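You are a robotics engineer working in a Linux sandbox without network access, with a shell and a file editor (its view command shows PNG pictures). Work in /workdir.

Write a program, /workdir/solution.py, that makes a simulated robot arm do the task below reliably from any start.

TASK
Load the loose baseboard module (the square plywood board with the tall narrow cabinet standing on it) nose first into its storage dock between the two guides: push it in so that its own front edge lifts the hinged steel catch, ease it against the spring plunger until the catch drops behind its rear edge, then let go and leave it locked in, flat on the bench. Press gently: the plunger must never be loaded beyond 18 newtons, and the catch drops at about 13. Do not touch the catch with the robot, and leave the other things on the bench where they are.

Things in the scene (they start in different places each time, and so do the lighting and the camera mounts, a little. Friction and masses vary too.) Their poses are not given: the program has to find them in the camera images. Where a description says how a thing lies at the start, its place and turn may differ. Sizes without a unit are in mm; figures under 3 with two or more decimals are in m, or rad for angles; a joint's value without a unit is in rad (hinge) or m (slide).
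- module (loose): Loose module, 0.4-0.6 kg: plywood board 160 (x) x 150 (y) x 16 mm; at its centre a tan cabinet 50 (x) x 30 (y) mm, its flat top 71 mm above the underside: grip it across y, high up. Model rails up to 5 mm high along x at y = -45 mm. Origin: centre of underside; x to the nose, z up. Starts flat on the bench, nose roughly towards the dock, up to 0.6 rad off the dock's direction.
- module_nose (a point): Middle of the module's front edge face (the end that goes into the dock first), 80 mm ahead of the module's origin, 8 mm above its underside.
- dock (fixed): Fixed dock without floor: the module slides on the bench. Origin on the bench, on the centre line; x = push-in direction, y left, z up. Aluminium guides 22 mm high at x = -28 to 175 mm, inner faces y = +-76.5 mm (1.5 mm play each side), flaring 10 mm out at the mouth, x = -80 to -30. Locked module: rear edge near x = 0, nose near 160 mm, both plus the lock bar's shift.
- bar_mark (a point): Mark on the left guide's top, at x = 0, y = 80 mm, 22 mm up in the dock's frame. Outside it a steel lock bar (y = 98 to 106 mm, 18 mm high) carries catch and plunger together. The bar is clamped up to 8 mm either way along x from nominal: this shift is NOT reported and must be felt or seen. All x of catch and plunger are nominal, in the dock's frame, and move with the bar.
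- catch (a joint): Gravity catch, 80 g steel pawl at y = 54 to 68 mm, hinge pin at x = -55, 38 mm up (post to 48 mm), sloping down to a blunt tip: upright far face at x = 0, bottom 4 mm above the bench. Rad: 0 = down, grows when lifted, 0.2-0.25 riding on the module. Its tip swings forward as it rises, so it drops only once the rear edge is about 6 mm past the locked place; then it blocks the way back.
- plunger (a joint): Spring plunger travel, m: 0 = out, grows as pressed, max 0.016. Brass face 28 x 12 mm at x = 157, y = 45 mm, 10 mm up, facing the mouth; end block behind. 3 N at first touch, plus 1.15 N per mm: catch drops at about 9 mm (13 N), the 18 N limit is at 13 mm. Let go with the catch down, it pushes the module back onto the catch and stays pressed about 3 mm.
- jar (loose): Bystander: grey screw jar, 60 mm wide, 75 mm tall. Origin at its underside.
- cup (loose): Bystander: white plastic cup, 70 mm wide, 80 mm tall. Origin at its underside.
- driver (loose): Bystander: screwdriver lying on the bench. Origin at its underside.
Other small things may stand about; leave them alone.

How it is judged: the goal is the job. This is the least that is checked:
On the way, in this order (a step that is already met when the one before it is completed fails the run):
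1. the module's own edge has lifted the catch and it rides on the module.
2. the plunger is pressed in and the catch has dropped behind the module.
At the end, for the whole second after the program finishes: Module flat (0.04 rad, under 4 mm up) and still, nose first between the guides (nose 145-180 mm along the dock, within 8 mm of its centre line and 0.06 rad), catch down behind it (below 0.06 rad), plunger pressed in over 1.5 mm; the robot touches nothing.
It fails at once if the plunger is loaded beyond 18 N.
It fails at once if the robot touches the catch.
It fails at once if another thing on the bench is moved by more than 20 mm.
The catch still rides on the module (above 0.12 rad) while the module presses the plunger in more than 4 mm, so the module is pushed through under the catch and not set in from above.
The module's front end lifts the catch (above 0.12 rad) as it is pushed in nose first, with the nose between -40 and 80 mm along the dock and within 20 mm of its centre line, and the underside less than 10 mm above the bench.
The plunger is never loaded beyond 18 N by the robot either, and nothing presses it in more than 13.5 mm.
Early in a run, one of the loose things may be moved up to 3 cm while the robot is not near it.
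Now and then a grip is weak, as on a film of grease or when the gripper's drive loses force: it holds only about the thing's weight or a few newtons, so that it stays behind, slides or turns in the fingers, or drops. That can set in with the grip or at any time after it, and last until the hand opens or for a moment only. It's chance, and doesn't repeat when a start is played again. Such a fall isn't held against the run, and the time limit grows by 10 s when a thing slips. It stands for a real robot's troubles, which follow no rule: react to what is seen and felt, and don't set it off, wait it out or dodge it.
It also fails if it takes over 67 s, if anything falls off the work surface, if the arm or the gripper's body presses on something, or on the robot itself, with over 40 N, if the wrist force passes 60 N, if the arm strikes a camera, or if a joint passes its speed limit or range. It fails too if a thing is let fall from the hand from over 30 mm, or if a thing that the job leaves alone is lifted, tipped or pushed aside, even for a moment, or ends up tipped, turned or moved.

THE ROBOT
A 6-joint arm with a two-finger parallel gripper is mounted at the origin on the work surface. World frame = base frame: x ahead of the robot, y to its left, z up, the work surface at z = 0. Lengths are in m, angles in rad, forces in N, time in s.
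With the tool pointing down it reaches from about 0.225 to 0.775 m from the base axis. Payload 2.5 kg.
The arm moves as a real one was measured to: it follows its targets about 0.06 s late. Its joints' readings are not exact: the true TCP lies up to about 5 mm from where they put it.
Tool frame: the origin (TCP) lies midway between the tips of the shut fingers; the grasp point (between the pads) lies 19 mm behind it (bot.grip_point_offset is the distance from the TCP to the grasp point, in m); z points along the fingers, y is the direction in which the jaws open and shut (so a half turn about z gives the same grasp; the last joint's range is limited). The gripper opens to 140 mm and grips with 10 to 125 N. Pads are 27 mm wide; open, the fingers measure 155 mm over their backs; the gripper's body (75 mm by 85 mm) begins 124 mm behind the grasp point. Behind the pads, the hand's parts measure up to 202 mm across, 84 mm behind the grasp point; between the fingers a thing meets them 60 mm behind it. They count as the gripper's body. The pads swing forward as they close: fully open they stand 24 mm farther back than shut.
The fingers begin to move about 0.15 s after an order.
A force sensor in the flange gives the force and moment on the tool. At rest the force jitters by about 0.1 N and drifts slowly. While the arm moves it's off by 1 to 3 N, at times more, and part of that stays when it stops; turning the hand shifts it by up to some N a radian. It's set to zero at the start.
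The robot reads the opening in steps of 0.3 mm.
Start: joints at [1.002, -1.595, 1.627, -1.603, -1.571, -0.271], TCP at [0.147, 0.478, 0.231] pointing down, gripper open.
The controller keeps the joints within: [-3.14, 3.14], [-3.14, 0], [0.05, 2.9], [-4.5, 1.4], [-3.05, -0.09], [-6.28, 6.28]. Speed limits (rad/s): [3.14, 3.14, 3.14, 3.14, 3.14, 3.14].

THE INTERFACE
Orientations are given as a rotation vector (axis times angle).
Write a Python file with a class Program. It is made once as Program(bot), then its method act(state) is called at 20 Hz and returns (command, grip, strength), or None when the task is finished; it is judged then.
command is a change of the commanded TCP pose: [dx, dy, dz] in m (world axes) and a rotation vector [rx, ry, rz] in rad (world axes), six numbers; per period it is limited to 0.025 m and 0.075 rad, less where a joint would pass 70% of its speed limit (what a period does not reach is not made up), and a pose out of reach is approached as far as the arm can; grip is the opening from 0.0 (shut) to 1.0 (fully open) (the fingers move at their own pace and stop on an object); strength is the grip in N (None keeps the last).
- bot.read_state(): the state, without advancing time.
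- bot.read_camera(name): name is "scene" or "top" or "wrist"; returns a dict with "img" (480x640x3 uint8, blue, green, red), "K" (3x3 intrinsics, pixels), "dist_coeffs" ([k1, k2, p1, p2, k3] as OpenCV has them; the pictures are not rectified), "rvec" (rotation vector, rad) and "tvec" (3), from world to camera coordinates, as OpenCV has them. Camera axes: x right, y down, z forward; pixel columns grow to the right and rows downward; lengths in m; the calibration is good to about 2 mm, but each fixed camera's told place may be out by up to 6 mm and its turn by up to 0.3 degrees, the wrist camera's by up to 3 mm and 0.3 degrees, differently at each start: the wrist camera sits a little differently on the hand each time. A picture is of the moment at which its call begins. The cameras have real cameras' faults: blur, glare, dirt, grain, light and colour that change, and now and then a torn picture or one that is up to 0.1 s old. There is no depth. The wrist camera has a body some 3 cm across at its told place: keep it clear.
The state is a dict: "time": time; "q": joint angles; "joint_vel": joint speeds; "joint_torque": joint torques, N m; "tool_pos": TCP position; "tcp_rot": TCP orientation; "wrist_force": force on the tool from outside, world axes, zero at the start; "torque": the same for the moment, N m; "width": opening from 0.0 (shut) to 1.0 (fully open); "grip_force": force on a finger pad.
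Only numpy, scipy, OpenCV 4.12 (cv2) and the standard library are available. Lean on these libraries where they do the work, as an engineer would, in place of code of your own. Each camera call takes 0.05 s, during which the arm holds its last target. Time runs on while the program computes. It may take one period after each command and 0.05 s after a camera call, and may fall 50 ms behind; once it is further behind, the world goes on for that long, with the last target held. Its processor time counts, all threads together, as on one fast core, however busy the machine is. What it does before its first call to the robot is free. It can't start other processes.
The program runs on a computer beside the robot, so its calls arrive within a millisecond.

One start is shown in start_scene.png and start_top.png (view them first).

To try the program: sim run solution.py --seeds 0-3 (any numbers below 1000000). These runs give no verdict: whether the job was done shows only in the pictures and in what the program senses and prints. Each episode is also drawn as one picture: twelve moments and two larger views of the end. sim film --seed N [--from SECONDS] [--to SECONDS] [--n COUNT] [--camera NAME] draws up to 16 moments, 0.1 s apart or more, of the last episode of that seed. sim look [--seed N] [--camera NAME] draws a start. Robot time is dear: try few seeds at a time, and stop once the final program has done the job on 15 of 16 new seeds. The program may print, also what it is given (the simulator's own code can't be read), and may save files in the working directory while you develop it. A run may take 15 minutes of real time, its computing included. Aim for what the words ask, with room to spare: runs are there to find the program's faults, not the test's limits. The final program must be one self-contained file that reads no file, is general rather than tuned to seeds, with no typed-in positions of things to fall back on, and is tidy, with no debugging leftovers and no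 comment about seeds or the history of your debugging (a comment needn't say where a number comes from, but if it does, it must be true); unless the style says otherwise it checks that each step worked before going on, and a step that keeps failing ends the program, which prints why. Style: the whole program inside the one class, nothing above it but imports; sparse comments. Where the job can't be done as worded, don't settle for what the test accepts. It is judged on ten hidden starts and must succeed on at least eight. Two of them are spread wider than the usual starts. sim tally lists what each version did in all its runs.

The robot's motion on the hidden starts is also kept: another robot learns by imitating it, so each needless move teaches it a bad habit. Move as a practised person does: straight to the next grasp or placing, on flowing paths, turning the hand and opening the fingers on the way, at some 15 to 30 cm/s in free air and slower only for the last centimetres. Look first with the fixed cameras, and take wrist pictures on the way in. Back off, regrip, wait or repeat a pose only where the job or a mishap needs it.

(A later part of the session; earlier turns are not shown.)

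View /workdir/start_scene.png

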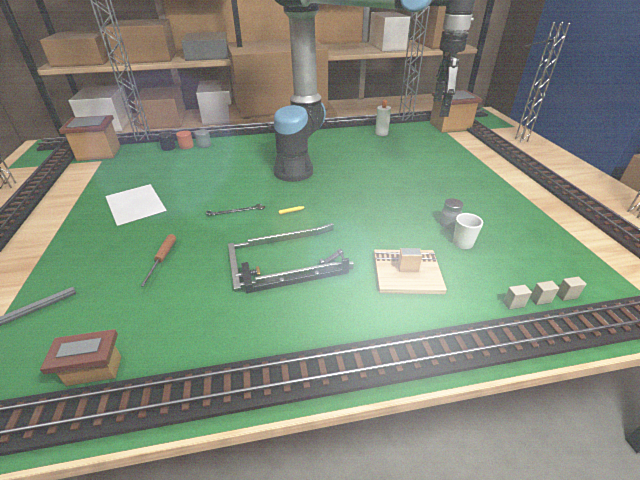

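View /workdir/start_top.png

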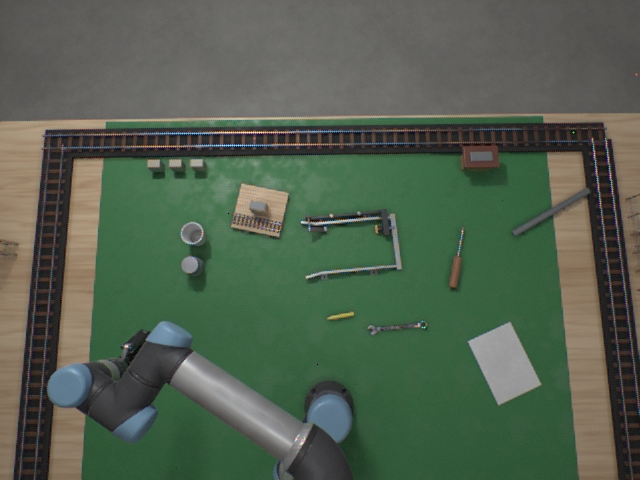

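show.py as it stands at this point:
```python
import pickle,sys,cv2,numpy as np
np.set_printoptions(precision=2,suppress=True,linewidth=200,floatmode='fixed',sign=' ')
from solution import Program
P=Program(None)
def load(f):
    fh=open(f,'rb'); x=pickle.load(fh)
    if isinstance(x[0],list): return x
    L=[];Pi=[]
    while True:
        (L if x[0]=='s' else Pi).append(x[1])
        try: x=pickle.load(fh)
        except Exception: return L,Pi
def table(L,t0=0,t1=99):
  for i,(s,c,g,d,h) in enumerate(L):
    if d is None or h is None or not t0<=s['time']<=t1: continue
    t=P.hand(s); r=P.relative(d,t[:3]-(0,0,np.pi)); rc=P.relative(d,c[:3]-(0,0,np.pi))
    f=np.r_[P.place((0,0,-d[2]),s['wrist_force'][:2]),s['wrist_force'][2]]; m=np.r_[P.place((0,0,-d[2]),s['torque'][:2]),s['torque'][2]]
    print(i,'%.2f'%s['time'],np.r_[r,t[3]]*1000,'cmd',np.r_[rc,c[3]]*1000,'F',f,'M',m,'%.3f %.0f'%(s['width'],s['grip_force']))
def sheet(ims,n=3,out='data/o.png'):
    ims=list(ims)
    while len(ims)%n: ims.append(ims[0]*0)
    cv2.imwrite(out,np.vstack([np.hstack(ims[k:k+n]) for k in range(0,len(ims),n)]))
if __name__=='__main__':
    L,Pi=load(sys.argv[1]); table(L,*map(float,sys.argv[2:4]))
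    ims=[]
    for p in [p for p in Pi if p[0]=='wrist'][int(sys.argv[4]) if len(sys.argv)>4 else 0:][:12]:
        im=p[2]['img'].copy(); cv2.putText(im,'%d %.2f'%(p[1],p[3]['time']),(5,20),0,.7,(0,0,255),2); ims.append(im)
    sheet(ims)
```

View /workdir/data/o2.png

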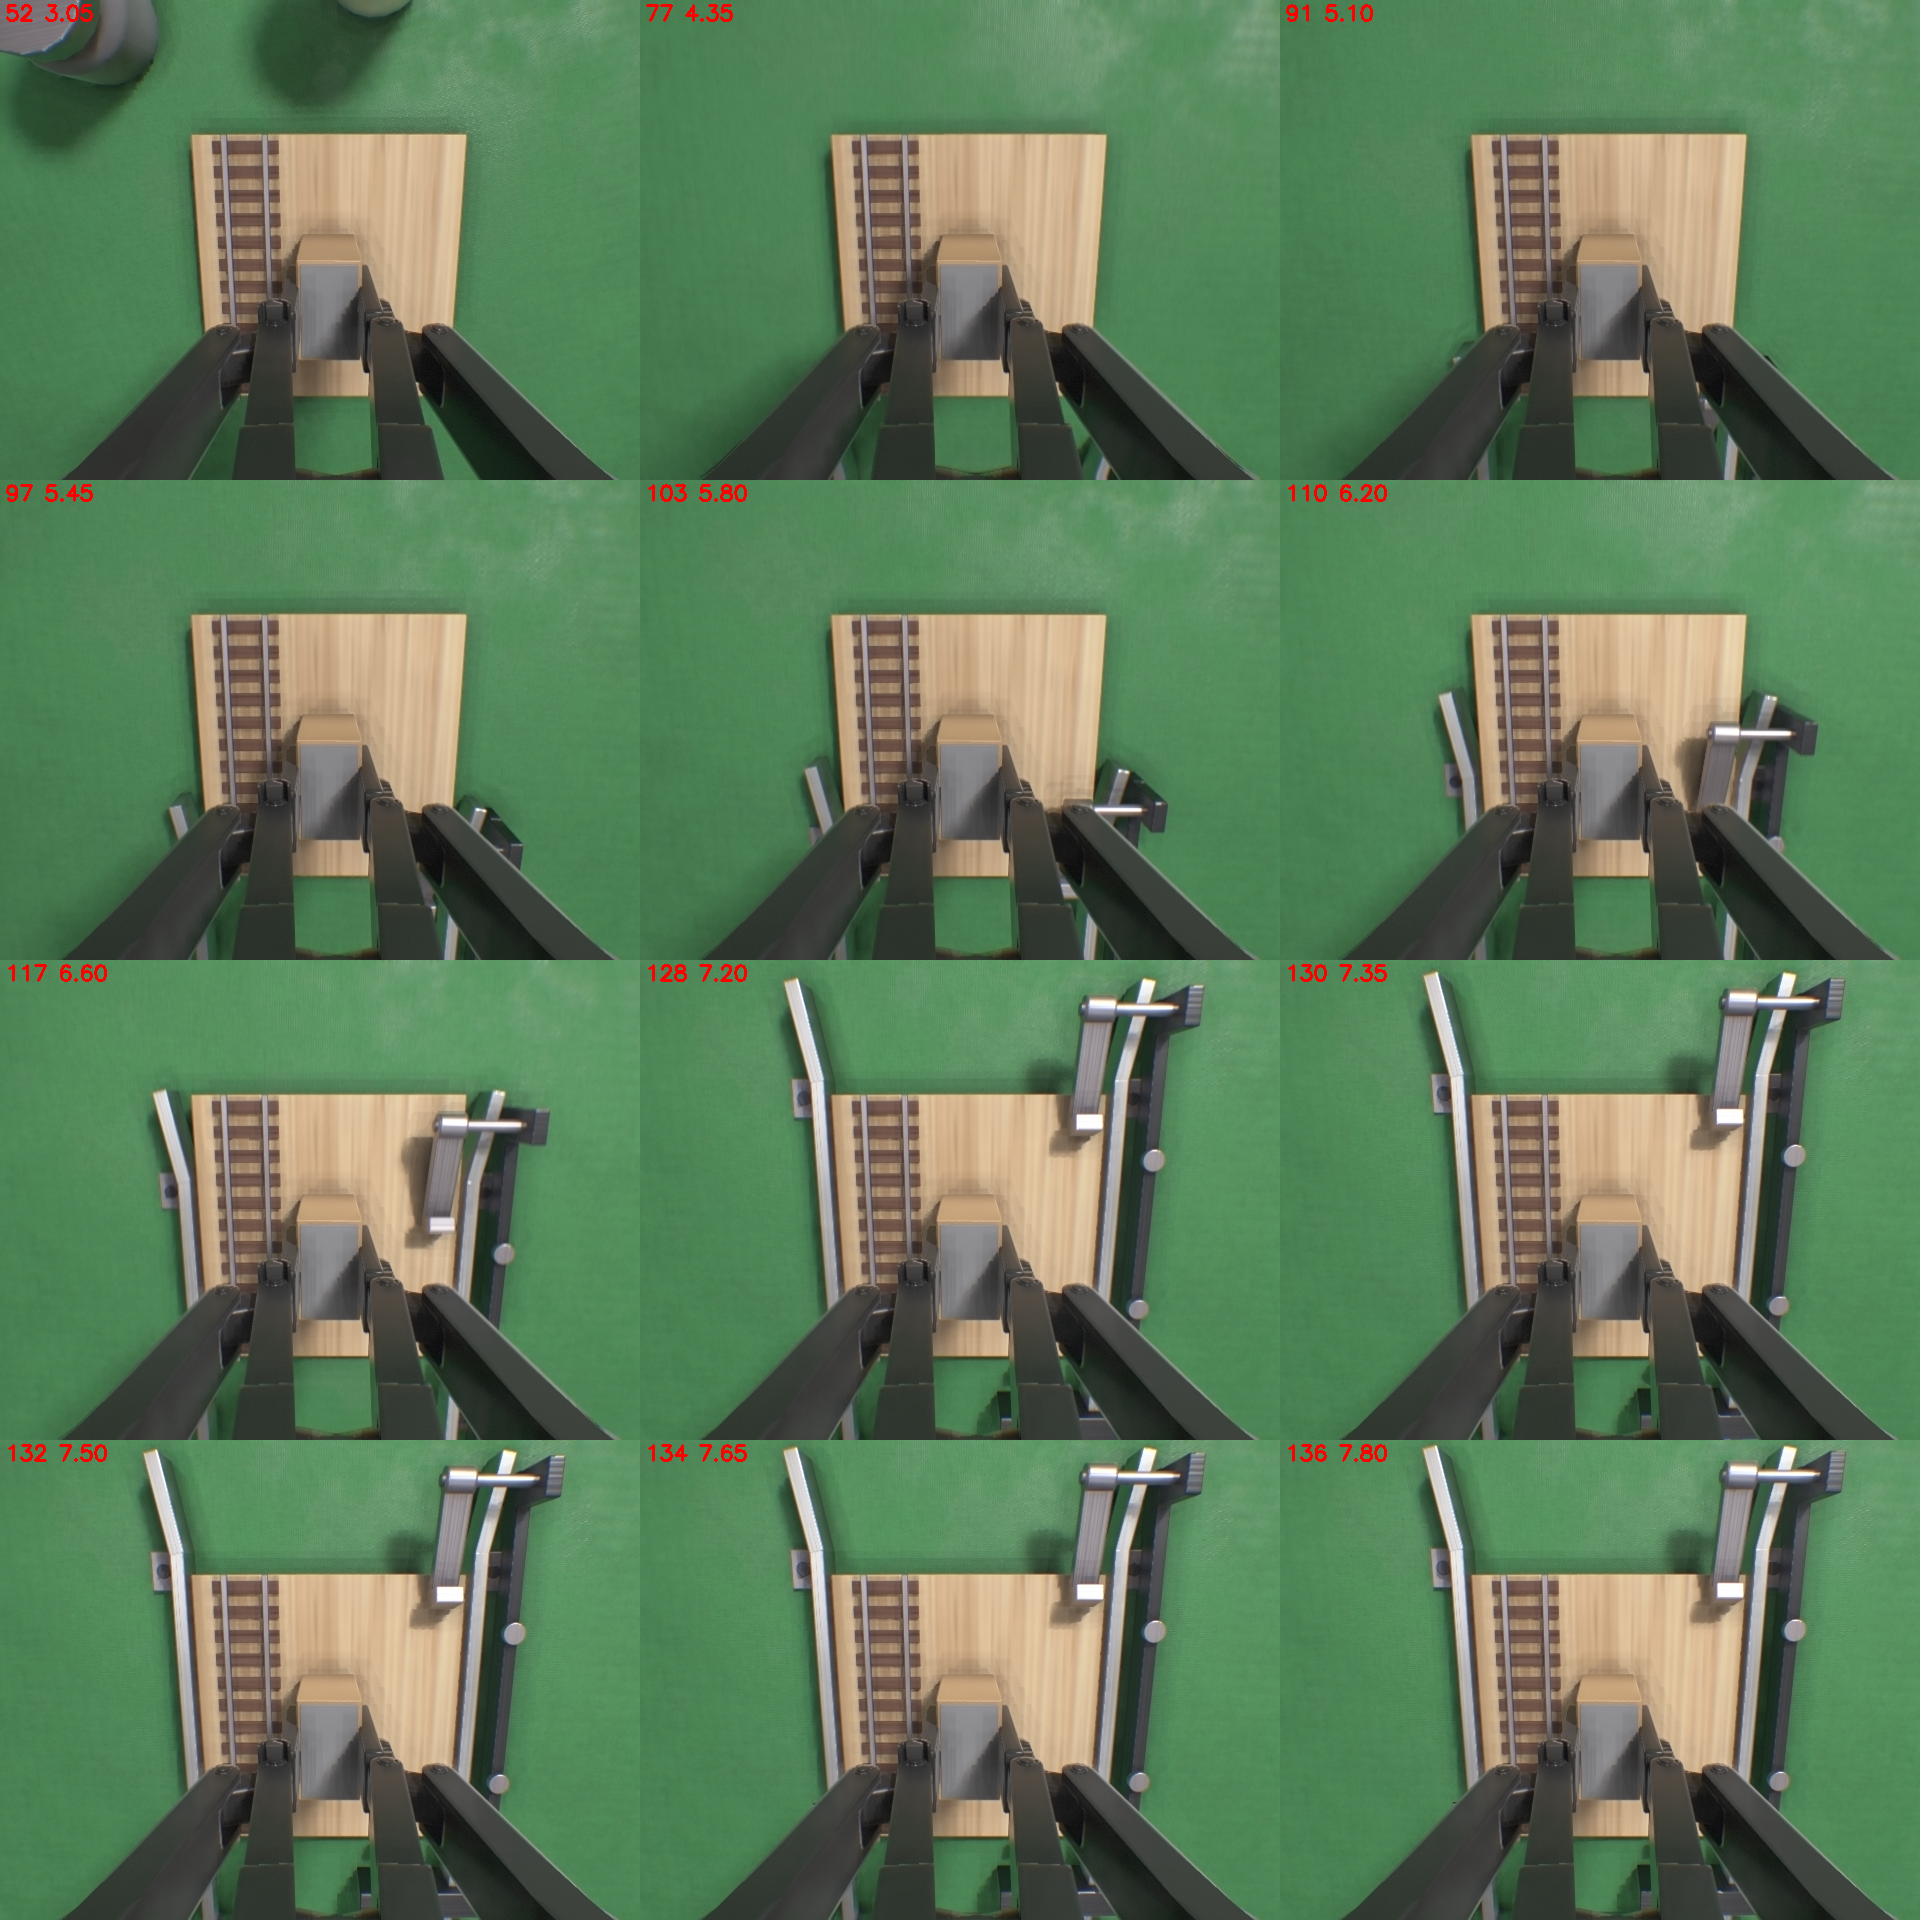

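```bash
cd /workdir; cat > t5.py <<'E'
from show import *
ims=[]
for f in sys.argv[1:]:
  L,Pi=load(f); W=[p for p in Pi if p[0]=='wrist' and p[5] is not None and P.relative(p[4],p[2]['hand'])[0]>.055]
  W=W[-16:]
  for p in W:
    v=p[2]; d=p[4]; P.dock,P.hold=d,p[5]
    im,_=P.rectify(v,d,.016,(-.03,.09),(.0002,-.0002),(240,240)); im=im.astype(np.uint8)
    e=P.module_in_hand(v['hand']); r=P.fit_rear(v,e)
    F=P.place((0,0,-d[2]),p[3]['wrist_force'][:2])[0]
    cv2.putText(im,'%d %.1f %.1f F%.1f'%(p[1],P.relative(d,e)[0]*1e3-80,P.relative(d,r)[0]*1e3-80 if r is not None else 0,F),(2,232),0,.5,(255,0,0),1); ims.append(im)
sheet(ims,8)
E
python3 t5.py runs/r_1796583840.pkl runs/r_1796617820.pkl runs/r_1796586929.pkl; python3 show.py runs/r_1796617820.pkl 8.5 12 | cut -c1-150 | awk 'NR%2' ; python3 t5.py runs/r_1796583840.pkl runs/r_1796617820.pkl runs/r_1796586929.pkl
```

View /workdir/data/o.png

View /workdir/pics/film_19_3.png

```text
145 8.55 [72.62 -0.79  1.04 36.77] cmd [73.92 -0.52  1.03 37.05] F [-1.57  0.66 -2.74] M [-0.24  0.34 -0.10] 0.194 98
147 8.70 [73.82 -0.78  1.05 36.78] cmd [75.12 -0.52  1.03 37.05] F [-1.24  0.52 -2.31] M [-0.24  0.34 -0.09] 0.194 98
149 8.85 [75.02 -0.78  1.05 36.77] cmd [76.32 -0.52  1.03 37.05] F [-1.35  0.83 -2.23] M [-0.22  0.35 -0.10] 0.194 98
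151 9.00 [76.22 -0.78  1.04 36.77] cmd [77.52 -0.52  1.03 37.05] F [-1.81  0.84 -2.65] M [-0.24  0.34 -0.09] 0.194 98
153 9.15 [77.42 -0.78  1.04 36.78] cmd [78.72 -0.52  1.03 37.05] F [-1.44  0.81 -2.63] M [-0.24  0.34 -0.09] 0.194 98
155 9.30 [78.61 -0.77  1.04 36.78] cmd [79.92 -0.52  1.03 37.05] F [-1.43  0.50 -2.83] M [-0.24  0.36 -0.10] 0.194 98
157 9.45 [79.33 -0.77  1.34 36.84] cmd [81.12 -0.52  1.03 37.05] F [-5.51 -0.54 -0.16] M [-0.54  1.56 -0.07] 0.194 98
159 9.60 [80.34 -0.78  1.50 36.86] cmd [82.32 -0.52  1.03 37.05] F [-6.06 -0.87  0.73] M [-0.63  1.99 -0.06] 0.194 99
161 9.75 [81.35 -0.78  1.66 36.88] cmd [83.52 -0.52  1.03 37.05] F [-7.84 -0.91  2.13] M [-0.75  2.37 -0.04] 0.194 99
163 9.90 [82.39 -0.78  1.75 36.90] cmd [84.72 -0.52  1.03 37.05] F [-9.18 -1.32  1.77] M [-0.84  2.75 -0.01] 0.194 99
165 10.05 [83.40 -0.78  1.91 36.92] cmd [85.92 -0.52  1.03 37.05] F [-10.27  -1.24   3.16] M [-0.94  3.18 -0.01] 0.194 99
167 10.20 [84.42 -0.78  2.04 36.94] cmd [87.12 -0.52  1.03 37.05] F [-11.33  -1.46   3.26] M [-1.06  3.59  0.01] 0.194 99
169 10.35 [85.44 -0.78  2.19 36.98] cmd [88.32 -0.52  1.03 37.05] F [-12.91  -1.79   3.67] M [-1.18  4.02  0.02] 0.194 99
171 10.50 [86.46 -0.79  2.31 36.99] cmd [89.52 -0.52  1.03 37.05] F [-14.12  -2.15   4.76] M [-1.30  4.47  0.04] 0.194 99
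173 10.65 [87.47 -0.78  2.44 37.02] cmd [90.72 -0.52  1.03 37.05] F [-15.62  -1.93   5.60] M [-1.43  4.88  0.05] 0.194 99
175 10.80 [88.49 -0.78  2.58 37.04] cmd [91.32 -0.52  1.03 37.05] F [-16.89  -2.22   7.06] M [-1.52  5.33  0.08] 0.194 99
177 10.90 [88.92 -0.79  2.64 37.05] cmd [91.32 -0.52  1.03 37.05] F [-16.78  -2.40   6.91] M [-1.59  5.42  0.07] 0.194 99
179 11.00 [88.91 -0.78  2.68 37.06] cmd [91.32 -0.52  1.03 37.05] F [-16.75  -2.37   6.55] M [-1.56  5.39  0.06] 0.194 99
181 11.10 [88.91 -0.79  2.69 37.05] cmd [90.52 -0.52  1.03 37.05] F [-16.75  -2.45   6.47] M [-1.56  5.37  0.06] 0.194 99
183 11.25 [88.52 -0.86  2.58 36.97] cmd [88.92 -0.52  1.03 37.05] F [-11.78  -2.97   2.91] M [-1.38  3.80  0.24] 0.194 99
185 11.35 [87.53 -0.95  2.39 36.84] cmd [87.32 -0.52  1.03 37.05] F [-8.76 -2.11  1.76] M [-1.17  2.90  0.37] 0.194 99
187 11.45 [86.13 -0.94  2.21 36.80] cmd [85.72 -0.52  1.03 37.05] F [-7.25 -2.06  1.07] M [-1.00  2.44  0.33] 0.194 99
189 11.55 [84.74 -0.92  2.07 36.79] cmd [84.12 -0.52  1.03 37.05] F [-6.13 -1.26  0.12] M [-0.83  2.00  0.32] 0.194 98
191 11.65 [83.34 -0.90  1.92 36.76] cmd [82.52 -0.52  1.03 37.05] F [-4.56 -0.65 -1.24] M [-0.66  1.53  0.30] 0.194 98
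193 11.80 [81.88 -0.89  1.80 36.73] cmd [82.52 -0.52  1.03 37.05] F [-3.80  0.25 -1.51] M [-0.49  1.07  0.28] 0.194 98
195 11.90 [81.89 -0.88  1.73 36.73] cmd [82.52 -0.52  1.03 37.05] F [-3.54  0.53 -1.09] M [-0.53  1.13  0.30] 0.194 98
197 12.00 [82.43 -0.54  1.16 36.98] cmd [82.52 -0.52  1.03 37.05] F [ 0.35  1.08  0.71] M [-0.00 -0.02  0.00] 0.352 0
```

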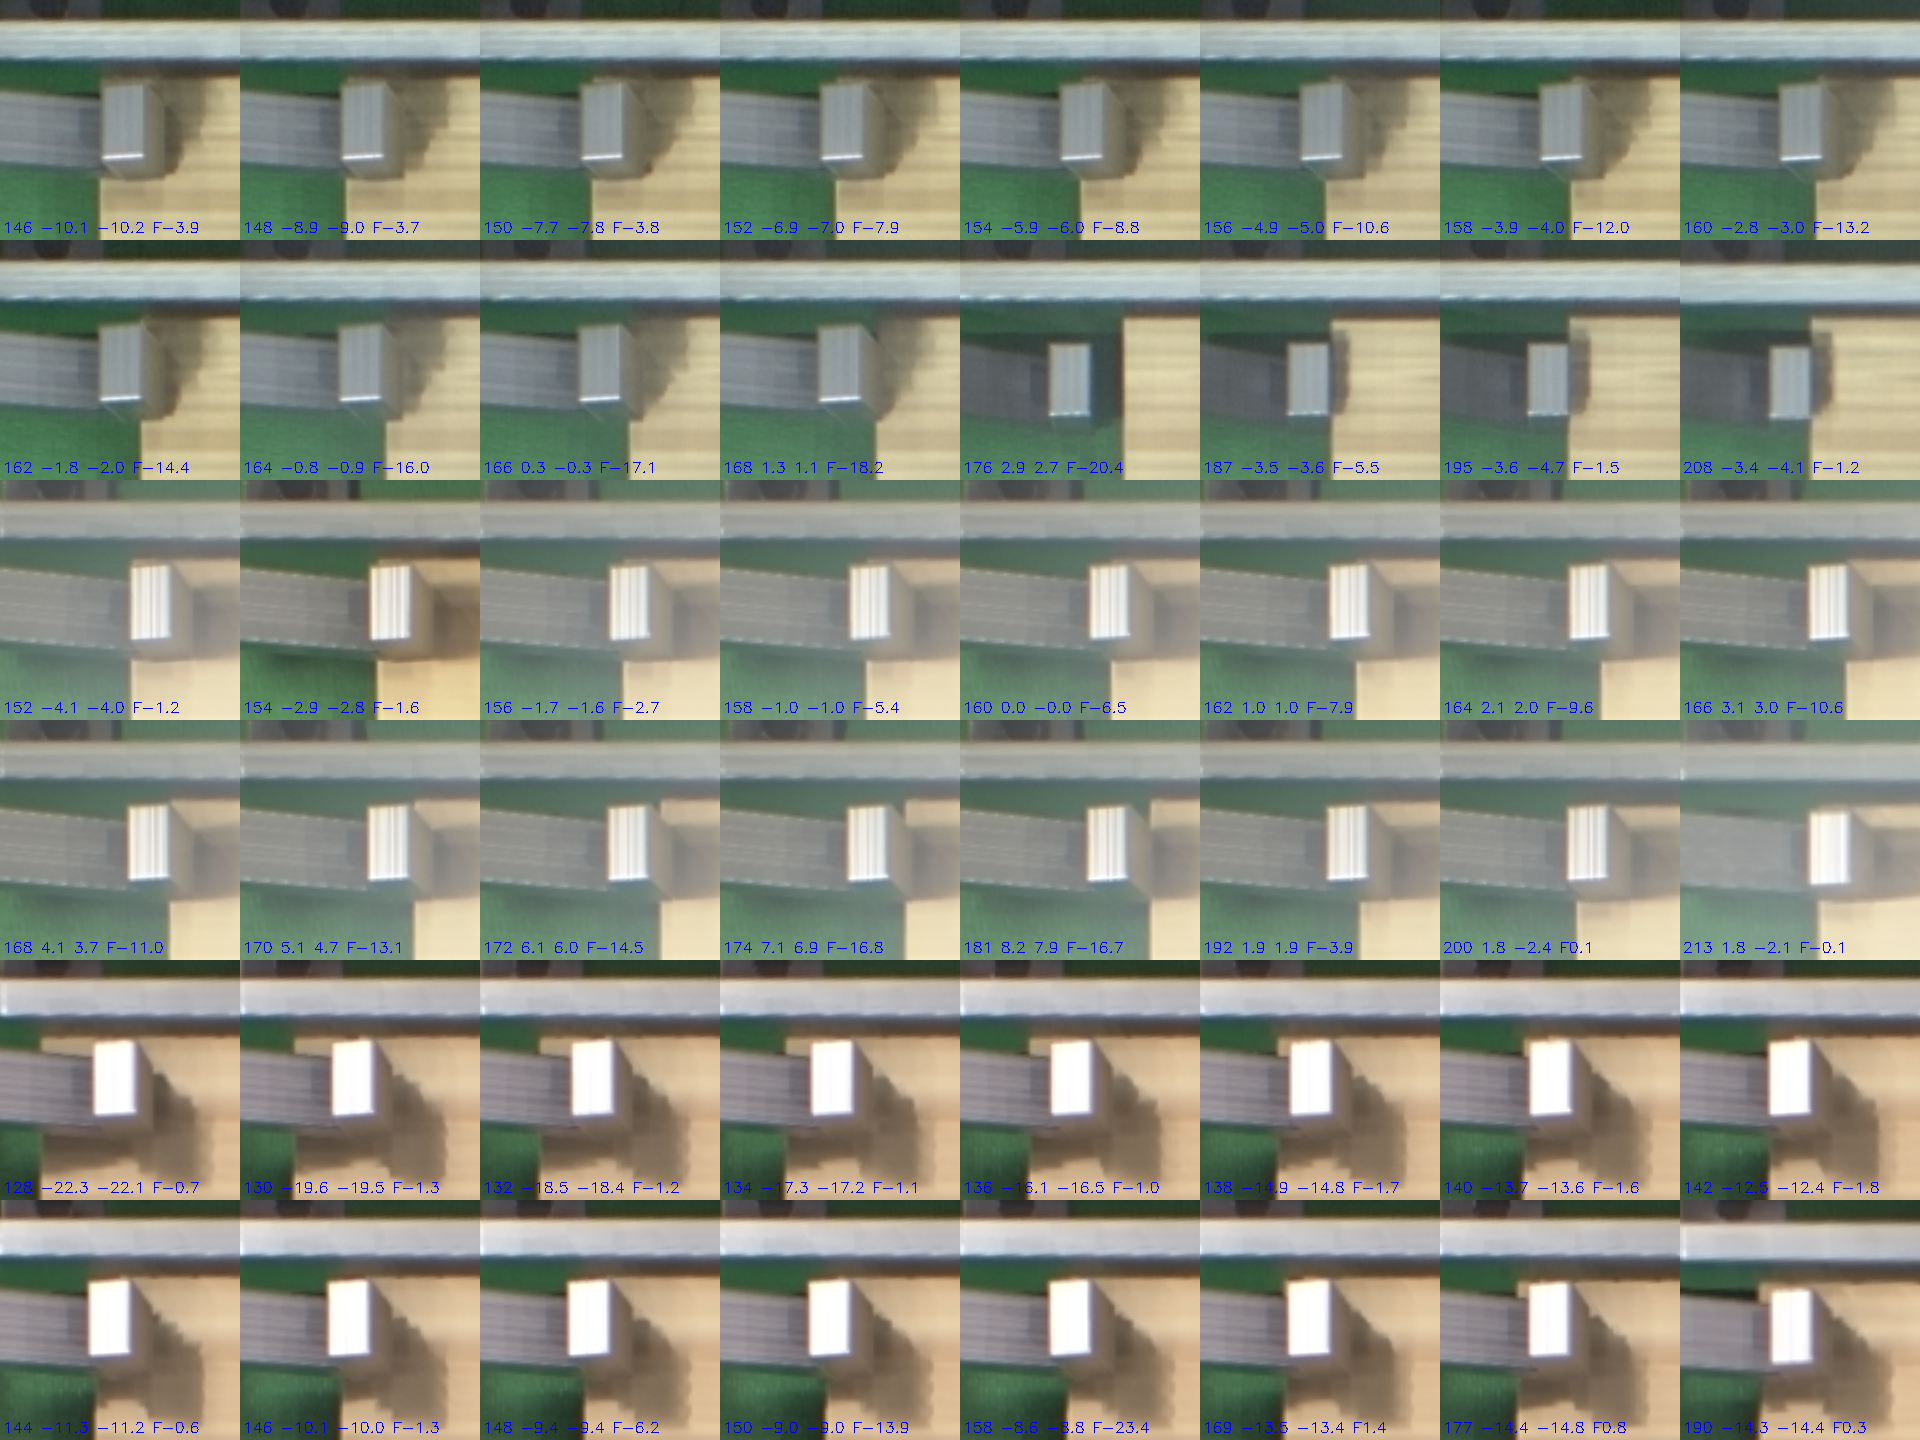

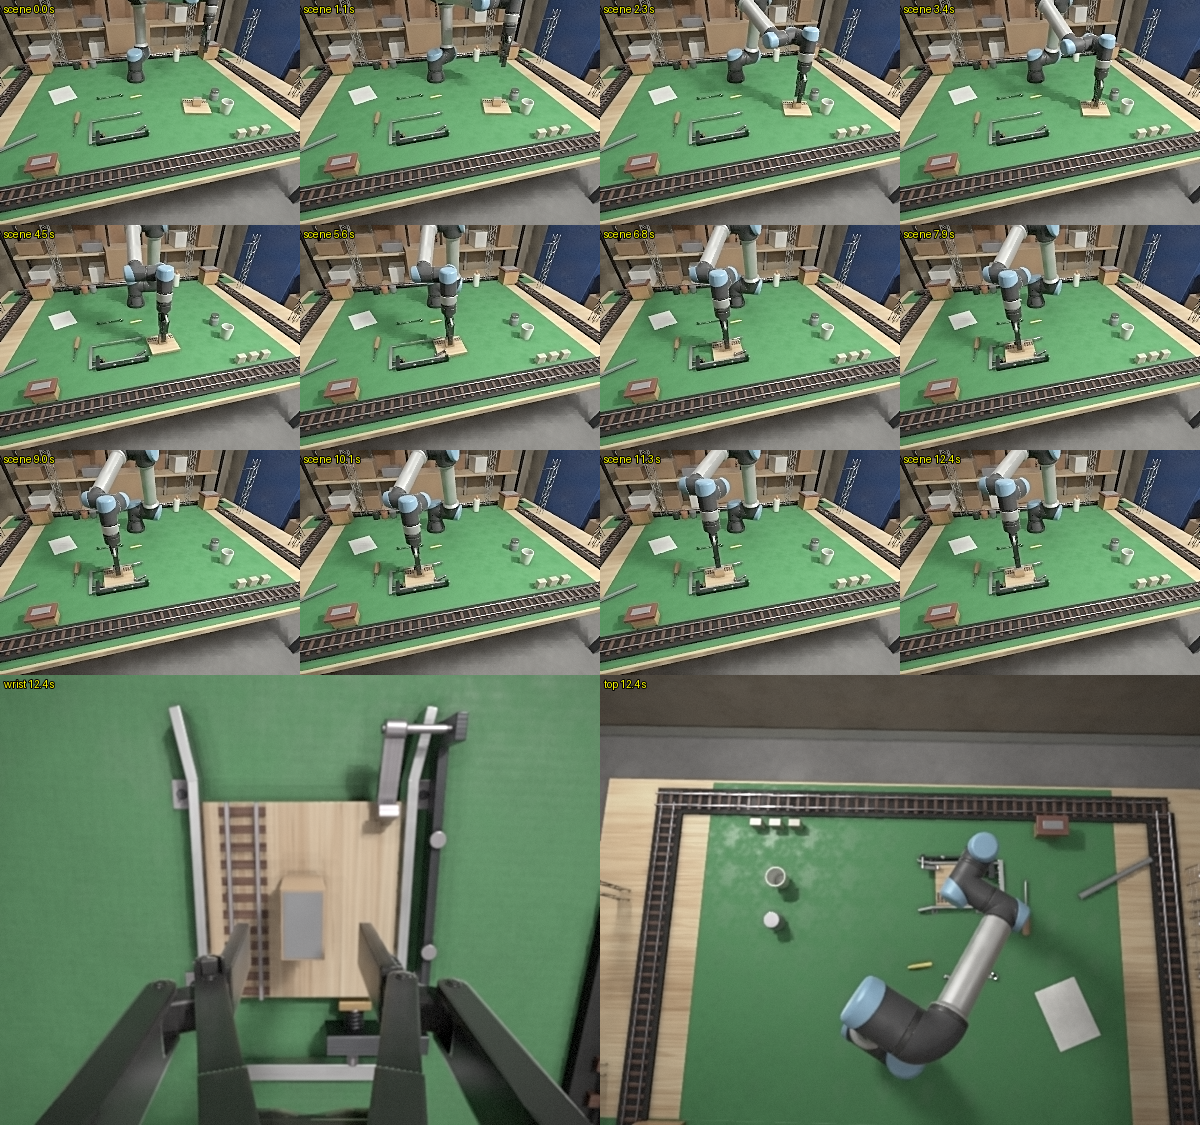

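```bash
cd /workdir; cat > t6.py <<'E'
from show import *
np.set_printoptions(precision=3)
for f,a,b in (('runs/r_1796583840.pkl',(138,150),(172,177)),('runs/r_1796617820.pkl',(143,155),(177,182)),('runs/r_1796586929.pkl',(134,146),(154,159))):
    L,Pi=load(f); d=L[a[0]][3]
    def W(i):
        s=L[i][0]; return np.r_[P.place((0,0,-d[2]),s['wrist_force'][:2]),s['wrist_force'][2],P.place((0,0,-d[2]),s['torque'][:2]),s['torque'][2]]
    from scipy.spatial.transform import Rotation as R
    A=np.mean([W(i) for i in range(*a)],0); B=np.mean([W(i) for i in range(*b)],0); Z=np.mean([W(i) for i in range(len(L)-17,len(L)-14)],0)
    dr=(R.from_rotvec(L[b[0]][0]['tcp_rot'])*R.from_rotvec(L[a[0]][0]['tcp_rot']).inv()).as_rotvec()
    print(A-Z,B-Z,B-A,P.place((0,0,-d[2]),dr[:2])*1000,dr[2]*1000)
L,Pi=load(f); W=[p for p in Pi if p[0]=='wrist']
sheet([cv2.resize(p[2]['img'],None,fx=1.5,fy=1.5,interpolation=cv2.INTER_CUBIC) for p in W if p[1] in (146,158,177,190)],2)
E
python3 t6.py
```

View /workdir/data/o.png

```text
[-2.370 -0.137  0.078 -0.286  0.424 -0.096] [-18.938  -2.044  11.591  -1.588   5.737   0.075] [-16.568  -1.907  11.513  -1.302   5.312   0.171] [ 0.013  3.390] 1.3632330702331785
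[-1.817 -0.353 -3.148 -0.222  0.332 -0.084] [-17.075  -3.553   6.166  -1.558   5.409   0.071] [-15.258  -3.200   9.314  -1.336   5.078   0.155] [ 0.394  3.944] 1.6155545332332697
[-2.217  0.348 -3.056 -0.281  0.271 -0.084] [-24.018  -4.164  10.608  -2.236   6.950   0.042] [-21.801  -4.512  13.664  -1.955   6.679   0.126] [-0.047  4.643] 1.7669970220805415
```

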